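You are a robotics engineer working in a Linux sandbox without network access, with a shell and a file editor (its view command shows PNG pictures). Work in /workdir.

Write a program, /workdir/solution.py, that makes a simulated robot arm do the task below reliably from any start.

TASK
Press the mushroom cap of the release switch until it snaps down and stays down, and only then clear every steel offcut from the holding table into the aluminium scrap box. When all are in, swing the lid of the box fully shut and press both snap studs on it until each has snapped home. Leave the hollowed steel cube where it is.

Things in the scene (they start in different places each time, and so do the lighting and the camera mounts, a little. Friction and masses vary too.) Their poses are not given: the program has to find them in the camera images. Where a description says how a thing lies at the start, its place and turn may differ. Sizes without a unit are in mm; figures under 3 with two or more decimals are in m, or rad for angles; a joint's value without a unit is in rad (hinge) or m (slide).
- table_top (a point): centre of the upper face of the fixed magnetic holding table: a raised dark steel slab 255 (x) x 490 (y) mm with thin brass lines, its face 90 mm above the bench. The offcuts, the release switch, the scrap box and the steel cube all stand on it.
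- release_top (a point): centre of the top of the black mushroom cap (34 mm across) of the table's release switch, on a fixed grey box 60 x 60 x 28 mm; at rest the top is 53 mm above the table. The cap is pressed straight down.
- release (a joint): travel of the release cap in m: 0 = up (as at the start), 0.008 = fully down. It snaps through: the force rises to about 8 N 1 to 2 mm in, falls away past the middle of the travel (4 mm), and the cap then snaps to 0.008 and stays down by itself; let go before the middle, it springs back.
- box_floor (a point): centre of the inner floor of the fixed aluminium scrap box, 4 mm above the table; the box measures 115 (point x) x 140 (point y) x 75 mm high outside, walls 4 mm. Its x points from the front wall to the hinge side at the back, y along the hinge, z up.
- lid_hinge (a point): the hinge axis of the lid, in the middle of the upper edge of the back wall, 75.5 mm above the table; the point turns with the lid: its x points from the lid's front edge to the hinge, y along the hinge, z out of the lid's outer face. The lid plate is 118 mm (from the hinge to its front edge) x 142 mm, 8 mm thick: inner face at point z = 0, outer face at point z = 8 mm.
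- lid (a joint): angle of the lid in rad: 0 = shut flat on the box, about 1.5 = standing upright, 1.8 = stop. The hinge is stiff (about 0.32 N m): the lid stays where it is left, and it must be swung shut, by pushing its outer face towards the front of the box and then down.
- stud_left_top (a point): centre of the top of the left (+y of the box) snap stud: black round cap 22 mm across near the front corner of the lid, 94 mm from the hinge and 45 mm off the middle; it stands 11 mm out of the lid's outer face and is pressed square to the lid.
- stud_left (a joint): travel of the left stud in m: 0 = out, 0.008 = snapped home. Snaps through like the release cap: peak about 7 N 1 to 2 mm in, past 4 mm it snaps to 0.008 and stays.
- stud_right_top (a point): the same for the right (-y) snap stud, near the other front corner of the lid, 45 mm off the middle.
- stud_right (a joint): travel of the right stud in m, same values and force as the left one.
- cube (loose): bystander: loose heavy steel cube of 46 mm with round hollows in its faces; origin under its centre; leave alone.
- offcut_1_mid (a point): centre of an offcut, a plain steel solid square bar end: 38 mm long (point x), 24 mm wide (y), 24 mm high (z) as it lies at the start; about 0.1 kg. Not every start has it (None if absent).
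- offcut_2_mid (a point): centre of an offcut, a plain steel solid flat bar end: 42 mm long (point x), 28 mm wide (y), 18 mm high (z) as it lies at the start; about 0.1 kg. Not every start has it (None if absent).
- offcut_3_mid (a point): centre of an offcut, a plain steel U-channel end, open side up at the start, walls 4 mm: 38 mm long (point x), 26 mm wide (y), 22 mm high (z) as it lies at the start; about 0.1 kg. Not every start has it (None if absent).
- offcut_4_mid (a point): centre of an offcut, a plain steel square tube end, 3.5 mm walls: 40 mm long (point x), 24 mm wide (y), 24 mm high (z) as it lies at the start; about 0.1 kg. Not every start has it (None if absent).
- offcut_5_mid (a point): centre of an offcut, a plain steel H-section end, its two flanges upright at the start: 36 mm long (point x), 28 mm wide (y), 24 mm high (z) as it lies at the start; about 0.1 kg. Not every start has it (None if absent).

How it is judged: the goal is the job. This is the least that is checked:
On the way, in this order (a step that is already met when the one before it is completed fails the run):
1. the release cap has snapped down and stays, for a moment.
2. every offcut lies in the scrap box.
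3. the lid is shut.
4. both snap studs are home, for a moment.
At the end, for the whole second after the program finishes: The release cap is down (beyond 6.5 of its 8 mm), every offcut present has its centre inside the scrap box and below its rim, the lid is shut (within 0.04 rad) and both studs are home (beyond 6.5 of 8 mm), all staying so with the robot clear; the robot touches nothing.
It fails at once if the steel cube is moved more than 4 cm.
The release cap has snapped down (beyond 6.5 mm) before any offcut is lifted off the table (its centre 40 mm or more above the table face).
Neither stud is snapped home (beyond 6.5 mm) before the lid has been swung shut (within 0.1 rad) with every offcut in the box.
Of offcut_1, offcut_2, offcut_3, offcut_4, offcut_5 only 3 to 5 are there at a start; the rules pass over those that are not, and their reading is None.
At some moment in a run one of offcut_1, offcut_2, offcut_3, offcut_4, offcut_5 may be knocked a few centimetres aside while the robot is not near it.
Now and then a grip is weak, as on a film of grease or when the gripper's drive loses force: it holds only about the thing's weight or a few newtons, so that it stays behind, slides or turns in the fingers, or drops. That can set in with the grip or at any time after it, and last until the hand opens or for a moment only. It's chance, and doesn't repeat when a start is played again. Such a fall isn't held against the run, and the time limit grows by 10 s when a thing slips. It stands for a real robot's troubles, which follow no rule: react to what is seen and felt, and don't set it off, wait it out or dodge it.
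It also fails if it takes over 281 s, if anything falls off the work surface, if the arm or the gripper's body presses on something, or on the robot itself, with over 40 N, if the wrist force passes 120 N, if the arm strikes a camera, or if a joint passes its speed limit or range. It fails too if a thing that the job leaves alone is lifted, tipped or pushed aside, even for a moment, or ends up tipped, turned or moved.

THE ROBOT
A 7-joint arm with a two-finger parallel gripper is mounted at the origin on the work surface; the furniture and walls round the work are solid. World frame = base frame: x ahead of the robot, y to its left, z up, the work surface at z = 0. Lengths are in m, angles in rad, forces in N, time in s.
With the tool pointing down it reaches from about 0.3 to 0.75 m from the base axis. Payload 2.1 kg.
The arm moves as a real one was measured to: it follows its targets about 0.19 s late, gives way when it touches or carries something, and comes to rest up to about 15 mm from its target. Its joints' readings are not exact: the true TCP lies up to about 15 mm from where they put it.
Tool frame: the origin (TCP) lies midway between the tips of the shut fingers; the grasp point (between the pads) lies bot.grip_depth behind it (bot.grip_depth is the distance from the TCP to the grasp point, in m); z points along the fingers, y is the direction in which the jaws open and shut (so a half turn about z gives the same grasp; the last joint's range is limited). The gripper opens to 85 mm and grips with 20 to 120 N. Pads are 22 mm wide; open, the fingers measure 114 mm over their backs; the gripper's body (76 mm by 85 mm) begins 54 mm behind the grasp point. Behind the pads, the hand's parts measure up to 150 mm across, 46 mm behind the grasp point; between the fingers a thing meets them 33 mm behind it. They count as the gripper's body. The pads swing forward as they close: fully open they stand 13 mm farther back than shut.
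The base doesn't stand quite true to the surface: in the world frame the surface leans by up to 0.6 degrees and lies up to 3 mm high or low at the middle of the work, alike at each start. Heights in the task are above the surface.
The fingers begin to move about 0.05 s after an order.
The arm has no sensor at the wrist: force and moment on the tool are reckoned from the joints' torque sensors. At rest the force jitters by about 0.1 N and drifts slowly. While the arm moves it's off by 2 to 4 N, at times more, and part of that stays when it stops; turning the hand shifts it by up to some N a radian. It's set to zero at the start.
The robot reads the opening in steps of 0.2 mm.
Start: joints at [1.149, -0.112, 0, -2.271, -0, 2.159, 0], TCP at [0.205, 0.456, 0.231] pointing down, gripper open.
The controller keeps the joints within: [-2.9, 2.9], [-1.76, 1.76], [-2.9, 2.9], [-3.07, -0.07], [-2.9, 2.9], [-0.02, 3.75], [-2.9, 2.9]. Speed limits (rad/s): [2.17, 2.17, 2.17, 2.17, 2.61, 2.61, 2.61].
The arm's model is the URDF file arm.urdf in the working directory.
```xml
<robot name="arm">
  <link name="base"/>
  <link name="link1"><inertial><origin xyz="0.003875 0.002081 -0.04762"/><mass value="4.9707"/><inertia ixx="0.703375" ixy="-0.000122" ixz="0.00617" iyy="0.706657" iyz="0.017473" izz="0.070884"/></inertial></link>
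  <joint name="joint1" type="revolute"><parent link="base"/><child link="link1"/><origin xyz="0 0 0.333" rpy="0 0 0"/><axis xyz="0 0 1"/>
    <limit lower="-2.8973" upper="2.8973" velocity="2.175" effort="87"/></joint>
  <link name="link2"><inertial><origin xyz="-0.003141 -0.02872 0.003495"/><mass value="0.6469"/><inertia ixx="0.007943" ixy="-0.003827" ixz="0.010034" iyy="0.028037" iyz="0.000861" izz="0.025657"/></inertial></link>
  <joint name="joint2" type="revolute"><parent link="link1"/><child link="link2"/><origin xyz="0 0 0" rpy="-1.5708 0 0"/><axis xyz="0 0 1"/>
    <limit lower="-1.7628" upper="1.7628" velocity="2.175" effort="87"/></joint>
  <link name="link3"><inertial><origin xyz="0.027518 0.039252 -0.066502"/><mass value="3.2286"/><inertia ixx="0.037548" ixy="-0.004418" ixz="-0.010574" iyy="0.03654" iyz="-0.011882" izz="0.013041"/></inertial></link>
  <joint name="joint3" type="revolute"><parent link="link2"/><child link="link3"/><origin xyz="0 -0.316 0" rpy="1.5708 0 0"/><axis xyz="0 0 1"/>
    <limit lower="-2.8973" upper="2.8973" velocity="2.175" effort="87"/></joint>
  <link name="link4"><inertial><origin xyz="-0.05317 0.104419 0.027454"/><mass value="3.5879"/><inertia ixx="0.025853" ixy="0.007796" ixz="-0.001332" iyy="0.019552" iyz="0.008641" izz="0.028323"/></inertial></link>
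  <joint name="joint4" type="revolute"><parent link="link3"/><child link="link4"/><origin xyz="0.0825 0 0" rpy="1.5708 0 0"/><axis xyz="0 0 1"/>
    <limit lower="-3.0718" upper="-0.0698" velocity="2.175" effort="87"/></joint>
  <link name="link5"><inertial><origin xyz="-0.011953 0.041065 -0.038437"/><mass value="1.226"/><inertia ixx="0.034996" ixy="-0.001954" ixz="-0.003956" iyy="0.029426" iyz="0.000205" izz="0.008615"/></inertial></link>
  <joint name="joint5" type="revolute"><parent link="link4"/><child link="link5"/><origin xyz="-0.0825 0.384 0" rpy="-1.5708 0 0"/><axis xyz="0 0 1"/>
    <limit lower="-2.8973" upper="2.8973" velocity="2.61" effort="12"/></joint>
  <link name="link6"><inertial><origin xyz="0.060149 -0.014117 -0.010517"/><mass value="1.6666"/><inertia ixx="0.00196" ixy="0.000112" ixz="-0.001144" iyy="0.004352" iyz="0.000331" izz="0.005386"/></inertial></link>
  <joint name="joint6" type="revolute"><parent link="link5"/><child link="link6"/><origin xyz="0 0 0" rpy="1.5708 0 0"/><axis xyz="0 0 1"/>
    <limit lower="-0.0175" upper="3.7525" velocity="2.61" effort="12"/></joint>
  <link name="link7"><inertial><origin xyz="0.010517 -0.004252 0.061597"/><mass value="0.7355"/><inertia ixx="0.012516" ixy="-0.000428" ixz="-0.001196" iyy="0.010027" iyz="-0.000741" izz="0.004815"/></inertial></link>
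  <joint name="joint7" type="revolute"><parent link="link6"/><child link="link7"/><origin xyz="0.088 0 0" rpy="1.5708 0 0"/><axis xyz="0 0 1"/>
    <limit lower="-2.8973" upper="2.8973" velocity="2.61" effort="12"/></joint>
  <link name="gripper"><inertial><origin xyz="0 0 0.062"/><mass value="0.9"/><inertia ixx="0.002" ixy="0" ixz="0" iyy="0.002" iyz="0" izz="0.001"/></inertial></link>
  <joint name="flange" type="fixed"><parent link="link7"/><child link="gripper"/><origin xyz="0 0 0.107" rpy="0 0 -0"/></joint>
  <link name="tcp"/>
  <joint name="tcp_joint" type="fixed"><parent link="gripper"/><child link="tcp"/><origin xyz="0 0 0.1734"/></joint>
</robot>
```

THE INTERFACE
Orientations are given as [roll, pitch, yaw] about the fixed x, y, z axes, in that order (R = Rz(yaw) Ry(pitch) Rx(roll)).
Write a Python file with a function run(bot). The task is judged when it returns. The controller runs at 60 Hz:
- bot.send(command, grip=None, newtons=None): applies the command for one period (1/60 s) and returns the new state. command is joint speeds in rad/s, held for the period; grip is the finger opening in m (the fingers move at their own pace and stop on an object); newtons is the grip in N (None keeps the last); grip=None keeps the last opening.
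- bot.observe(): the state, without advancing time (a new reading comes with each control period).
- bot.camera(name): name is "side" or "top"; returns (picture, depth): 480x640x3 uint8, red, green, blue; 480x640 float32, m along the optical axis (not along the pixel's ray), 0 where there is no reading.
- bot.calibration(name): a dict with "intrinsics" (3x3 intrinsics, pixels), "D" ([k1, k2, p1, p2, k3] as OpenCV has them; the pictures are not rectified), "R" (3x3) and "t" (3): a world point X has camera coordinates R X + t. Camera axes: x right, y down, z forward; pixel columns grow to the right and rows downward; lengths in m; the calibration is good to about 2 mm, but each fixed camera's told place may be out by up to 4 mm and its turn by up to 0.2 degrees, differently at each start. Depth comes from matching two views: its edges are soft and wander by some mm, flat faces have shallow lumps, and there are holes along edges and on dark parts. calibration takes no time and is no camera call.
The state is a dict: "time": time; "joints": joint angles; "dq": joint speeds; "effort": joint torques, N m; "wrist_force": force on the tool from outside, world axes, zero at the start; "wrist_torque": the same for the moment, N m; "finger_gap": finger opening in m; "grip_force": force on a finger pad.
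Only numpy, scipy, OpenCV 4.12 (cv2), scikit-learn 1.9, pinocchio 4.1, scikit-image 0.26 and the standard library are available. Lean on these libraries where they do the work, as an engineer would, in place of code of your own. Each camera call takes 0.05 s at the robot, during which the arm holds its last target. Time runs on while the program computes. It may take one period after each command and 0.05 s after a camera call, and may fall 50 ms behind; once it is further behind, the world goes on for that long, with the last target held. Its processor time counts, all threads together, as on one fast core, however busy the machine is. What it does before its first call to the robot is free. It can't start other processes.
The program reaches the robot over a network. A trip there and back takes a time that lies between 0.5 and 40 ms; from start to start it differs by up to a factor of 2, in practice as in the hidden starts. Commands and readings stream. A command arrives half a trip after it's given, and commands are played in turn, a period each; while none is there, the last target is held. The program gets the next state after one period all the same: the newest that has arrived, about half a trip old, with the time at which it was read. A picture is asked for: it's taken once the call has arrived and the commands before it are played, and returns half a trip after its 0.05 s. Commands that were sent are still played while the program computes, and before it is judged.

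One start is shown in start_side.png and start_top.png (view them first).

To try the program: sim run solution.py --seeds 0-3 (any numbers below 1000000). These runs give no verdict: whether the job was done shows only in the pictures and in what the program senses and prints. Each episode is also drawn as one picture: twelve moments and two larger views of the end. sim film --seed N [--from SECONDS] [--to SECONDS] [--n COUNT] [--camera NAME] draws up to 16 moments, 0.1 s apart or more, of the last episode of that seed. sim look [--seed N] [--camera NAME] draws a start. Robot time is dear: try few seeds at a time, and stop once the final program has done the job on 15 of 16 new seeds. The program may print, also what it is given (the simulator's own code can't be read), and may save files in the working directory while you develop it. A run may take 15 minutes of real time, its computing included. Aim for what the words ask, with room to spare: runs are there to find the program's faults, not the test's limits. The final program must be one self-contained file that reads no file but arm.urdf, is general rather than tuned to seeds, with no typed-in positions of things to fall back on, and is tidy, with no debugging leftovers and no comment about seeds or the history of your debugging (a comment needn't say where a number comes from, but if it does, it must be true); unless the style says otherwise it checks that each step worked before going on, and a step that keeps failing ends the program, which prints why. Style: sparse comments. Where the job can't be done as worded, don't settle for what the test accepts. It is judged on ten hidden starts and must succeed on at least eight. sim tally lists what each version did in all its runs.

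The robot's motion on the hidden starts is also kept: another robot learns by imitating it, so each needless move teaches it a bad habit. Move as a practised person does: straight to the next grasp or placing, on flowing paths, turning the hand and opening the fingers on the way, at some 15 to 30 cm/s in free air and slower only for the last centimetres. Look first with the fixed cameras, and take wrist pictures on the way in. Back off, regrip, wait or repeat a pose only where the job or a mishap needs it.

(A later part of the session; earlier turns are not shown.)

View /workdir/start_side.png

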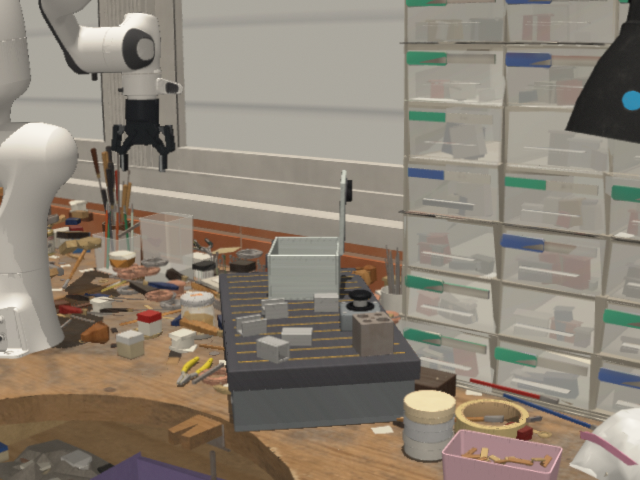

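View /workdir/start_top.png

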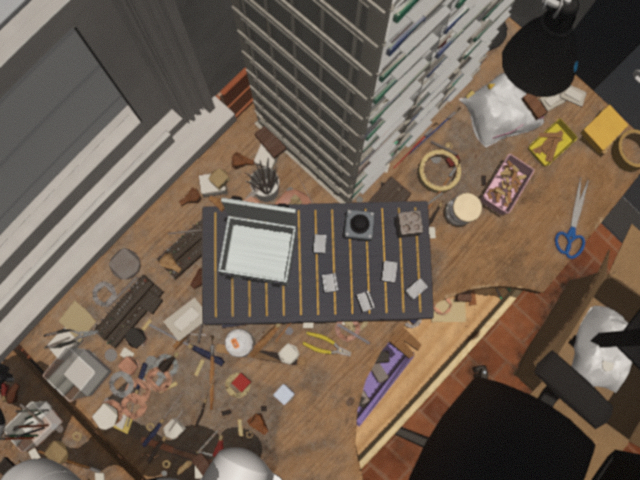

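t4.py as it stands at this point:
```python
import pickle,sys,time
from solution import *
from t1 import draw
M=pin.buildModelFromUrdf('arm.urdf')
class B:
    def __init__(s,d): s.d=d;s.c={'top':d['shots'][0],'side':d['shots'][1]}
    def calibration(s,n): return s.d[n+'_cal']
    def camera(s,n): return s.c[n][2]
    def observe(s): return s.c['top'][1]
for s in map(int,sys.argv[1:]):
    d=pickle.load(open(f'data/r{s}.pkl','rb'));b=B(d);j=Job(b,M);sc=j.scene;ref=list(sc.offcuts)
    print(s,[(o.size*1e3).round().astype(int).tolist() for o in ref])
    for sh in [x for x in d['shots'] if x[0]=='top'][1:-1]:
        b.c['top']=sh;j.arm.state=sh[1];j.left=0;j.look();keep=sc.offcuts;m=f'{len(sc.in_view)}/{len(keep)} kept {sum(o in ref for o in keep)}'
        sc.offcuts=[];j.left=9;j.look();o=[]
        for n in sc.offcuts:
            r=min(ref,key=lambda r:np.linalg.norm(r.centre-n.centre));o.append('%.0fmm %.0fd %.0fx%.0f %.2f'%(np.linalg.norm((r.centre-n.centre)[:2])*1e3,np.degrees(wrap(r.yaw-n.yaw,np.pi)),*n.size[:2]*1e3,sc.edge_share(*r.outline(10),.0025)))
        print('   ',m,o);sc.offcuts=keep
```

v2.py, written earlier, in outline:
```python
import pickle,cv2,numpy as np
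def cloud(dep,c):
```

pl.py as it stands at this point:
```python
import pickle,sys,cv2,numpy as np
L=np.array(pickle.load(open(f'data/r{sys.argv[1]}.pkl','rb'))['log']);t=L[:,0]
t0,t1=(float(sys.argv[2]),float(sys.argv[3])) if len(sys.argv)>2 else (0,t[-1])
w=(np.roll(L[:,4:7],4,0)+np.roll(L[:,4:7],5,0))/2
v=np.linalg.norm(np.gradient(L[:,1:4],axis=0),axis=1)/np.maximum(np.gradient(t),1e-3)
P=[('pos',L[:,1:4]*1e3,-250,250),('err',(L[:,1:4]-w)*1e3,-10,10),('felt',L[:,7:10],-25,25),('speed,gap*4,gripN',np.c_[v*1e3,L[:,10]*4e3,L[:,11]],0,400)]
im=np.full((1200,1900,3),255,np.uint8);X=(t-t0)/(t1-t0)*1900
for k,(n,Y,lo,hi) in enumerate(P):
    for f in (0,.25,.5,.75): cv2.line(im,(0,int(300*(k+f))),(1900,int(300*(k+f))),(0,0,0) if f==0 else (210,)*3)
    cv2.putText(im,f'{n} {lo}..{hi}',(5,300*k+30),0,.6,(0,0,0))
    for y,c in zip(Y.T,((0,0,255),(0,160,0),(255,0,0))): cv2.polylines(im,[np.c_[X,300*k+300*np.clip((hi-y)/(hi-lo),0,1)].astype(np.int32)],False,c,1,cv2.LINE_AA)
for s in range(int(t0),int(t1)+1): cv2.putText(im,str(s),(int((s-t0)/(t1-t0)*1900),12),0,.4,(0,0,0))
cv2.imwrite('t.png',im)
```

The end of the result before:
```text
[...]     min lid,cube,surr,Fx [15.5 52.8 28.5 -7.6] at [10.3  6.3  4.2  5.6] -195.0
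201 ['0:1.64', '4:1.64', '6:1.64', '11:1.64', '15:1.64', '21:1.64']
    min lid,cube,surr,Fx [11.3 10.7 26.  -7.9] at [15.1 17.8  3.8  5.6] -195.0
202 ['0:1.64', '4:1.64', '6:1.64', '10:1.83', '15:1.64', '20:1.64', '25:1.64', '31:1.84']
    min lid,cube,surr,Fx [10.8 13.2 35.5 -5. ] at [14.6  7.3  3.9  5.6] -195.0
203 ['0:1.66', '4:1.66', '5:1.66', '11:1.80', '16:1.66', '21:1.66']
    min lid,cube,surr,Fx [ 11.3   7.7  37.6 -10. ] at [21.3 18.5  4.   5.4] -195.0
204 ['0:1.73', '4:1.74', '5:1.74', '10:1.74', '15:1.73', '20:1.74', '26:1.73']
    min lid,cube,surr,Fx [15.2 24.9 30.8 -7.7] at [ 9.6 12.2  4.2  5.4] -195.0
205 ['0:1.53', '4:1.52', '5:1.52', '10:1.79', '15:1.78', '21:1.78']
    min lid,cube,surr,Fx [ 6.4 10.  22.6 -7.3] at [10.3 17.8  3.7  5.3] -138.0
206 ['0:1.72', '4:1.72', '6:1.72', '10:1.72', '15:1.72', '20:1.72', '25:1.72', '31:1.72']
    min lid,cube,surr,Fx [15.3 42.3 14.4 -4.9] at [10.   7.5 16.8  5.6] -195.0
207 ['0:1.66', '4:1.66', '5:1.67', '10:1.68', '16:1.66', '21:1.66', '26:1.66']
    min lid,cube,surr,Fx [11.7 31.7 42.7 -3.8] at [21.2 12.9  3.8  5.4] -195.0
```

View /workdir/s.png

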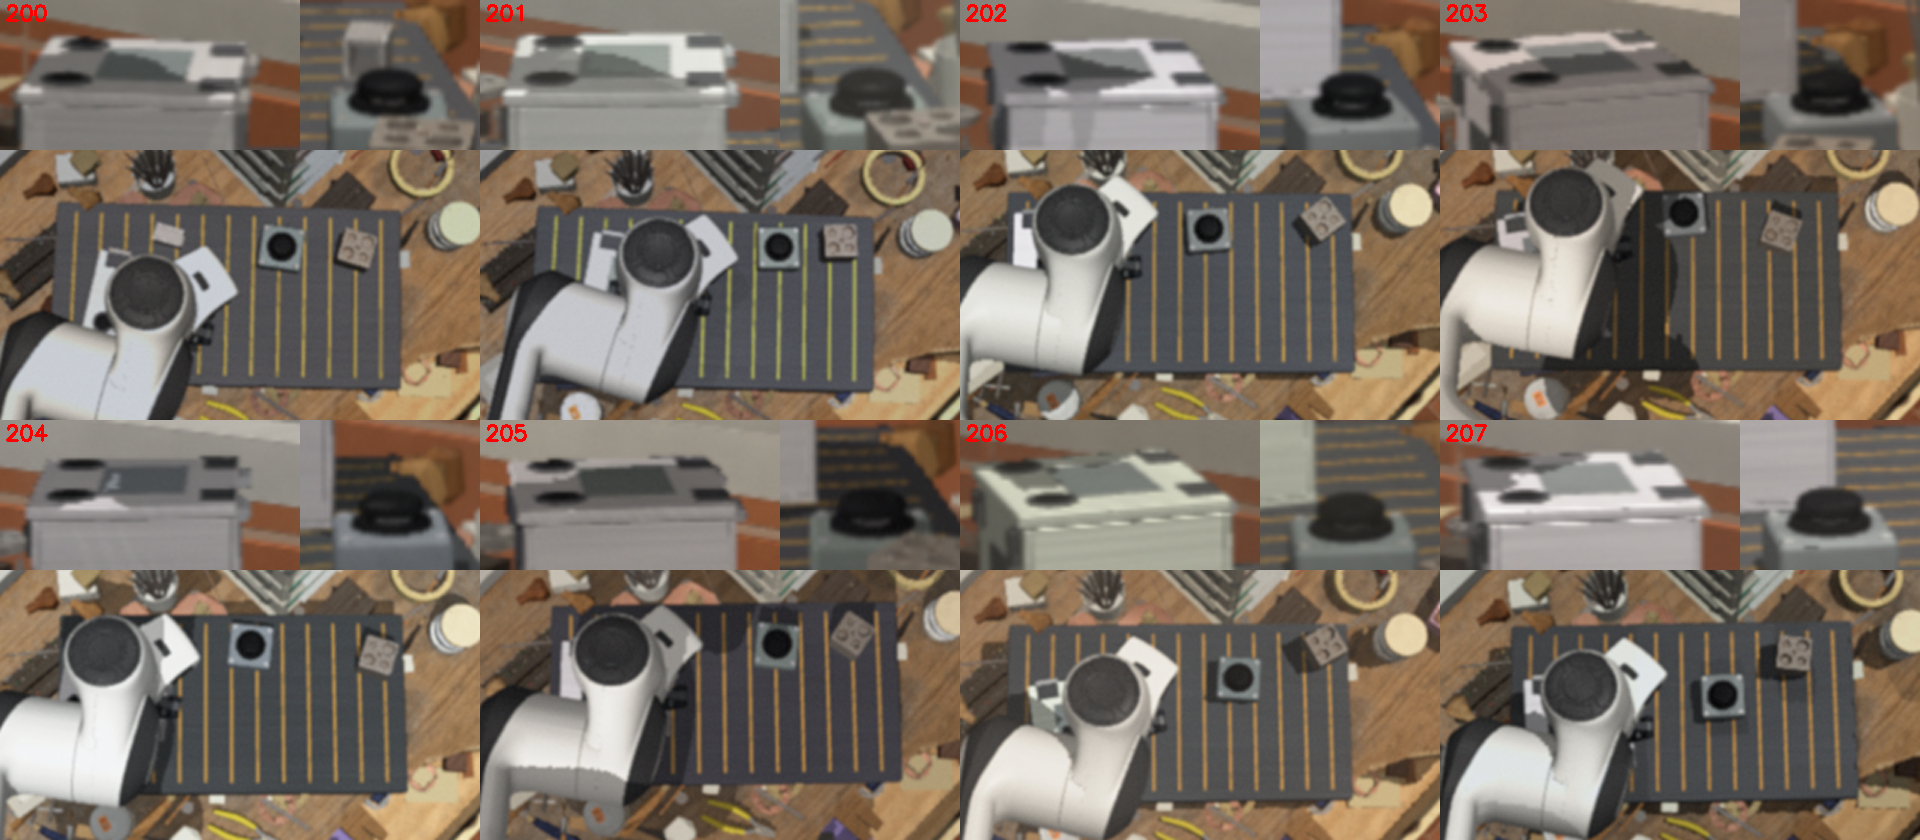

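```bash
cd /workdir; python3 - <<'E'
import pickle,cv2,numpy as np
from t4 import *
from v2 import col
np.set_printoptions(precision=1,suppress=True)
d=pickle.load(open('data/r200.pkl','rb'));b=B(d);sc=Scene(b);S=d['shots']
c=lambda im,y,x:cv2.resize(im[y:y+130,x:x+160],None,fx=4,fy=4,interpolation=2)
P=sc.side.cloud()
r1=np.hstack([c(S[0][2][0][...,::-1],180,190),c(S[1][2][0][...,::-1],215,260),c(col(np.nan_to_num(P[...,2]),-.01,.06,np.isfinite(P[...,2])),215,260)])
print(sc.box.centre*1e3,np.degrees(sc.box.yaw),sc.lid_angle,sc.switch.centre*1e3)
b.c['top']=S[-2];sc.top.shoot();m=np.zeros((480,640),bool);m[214:228,258:278]=1;o,sh=sc.fit_offcut(m,sc.top.cloud()[...,2]);print(o.centre*1e3,np.degrees(o.yaw),sh,sc.box.local(o.centre)*1e3)
d=pickle.load(open('data/r205.pkl','rb'));T=[x for x in d['shots'] if x[0]=='top']
cv2.imwrite('s.png',np.vstack([r1,np.hstack([c(T[i][2][0][...,::-1],170,170) for i in (0,3,4)])]))
E
python3 pl.py 205 5 25
```

View /workdir/s.png

View /workdir/t.png

```text
[-23.4 110.4  37.5] -10.396357930407286 1.7102456466869864 [ 65.7 -74.5  14. ]
[80.6 82.7 11. ] 76.7283618081537 0.9247229 [107.3  -8.4 -26.5]
```

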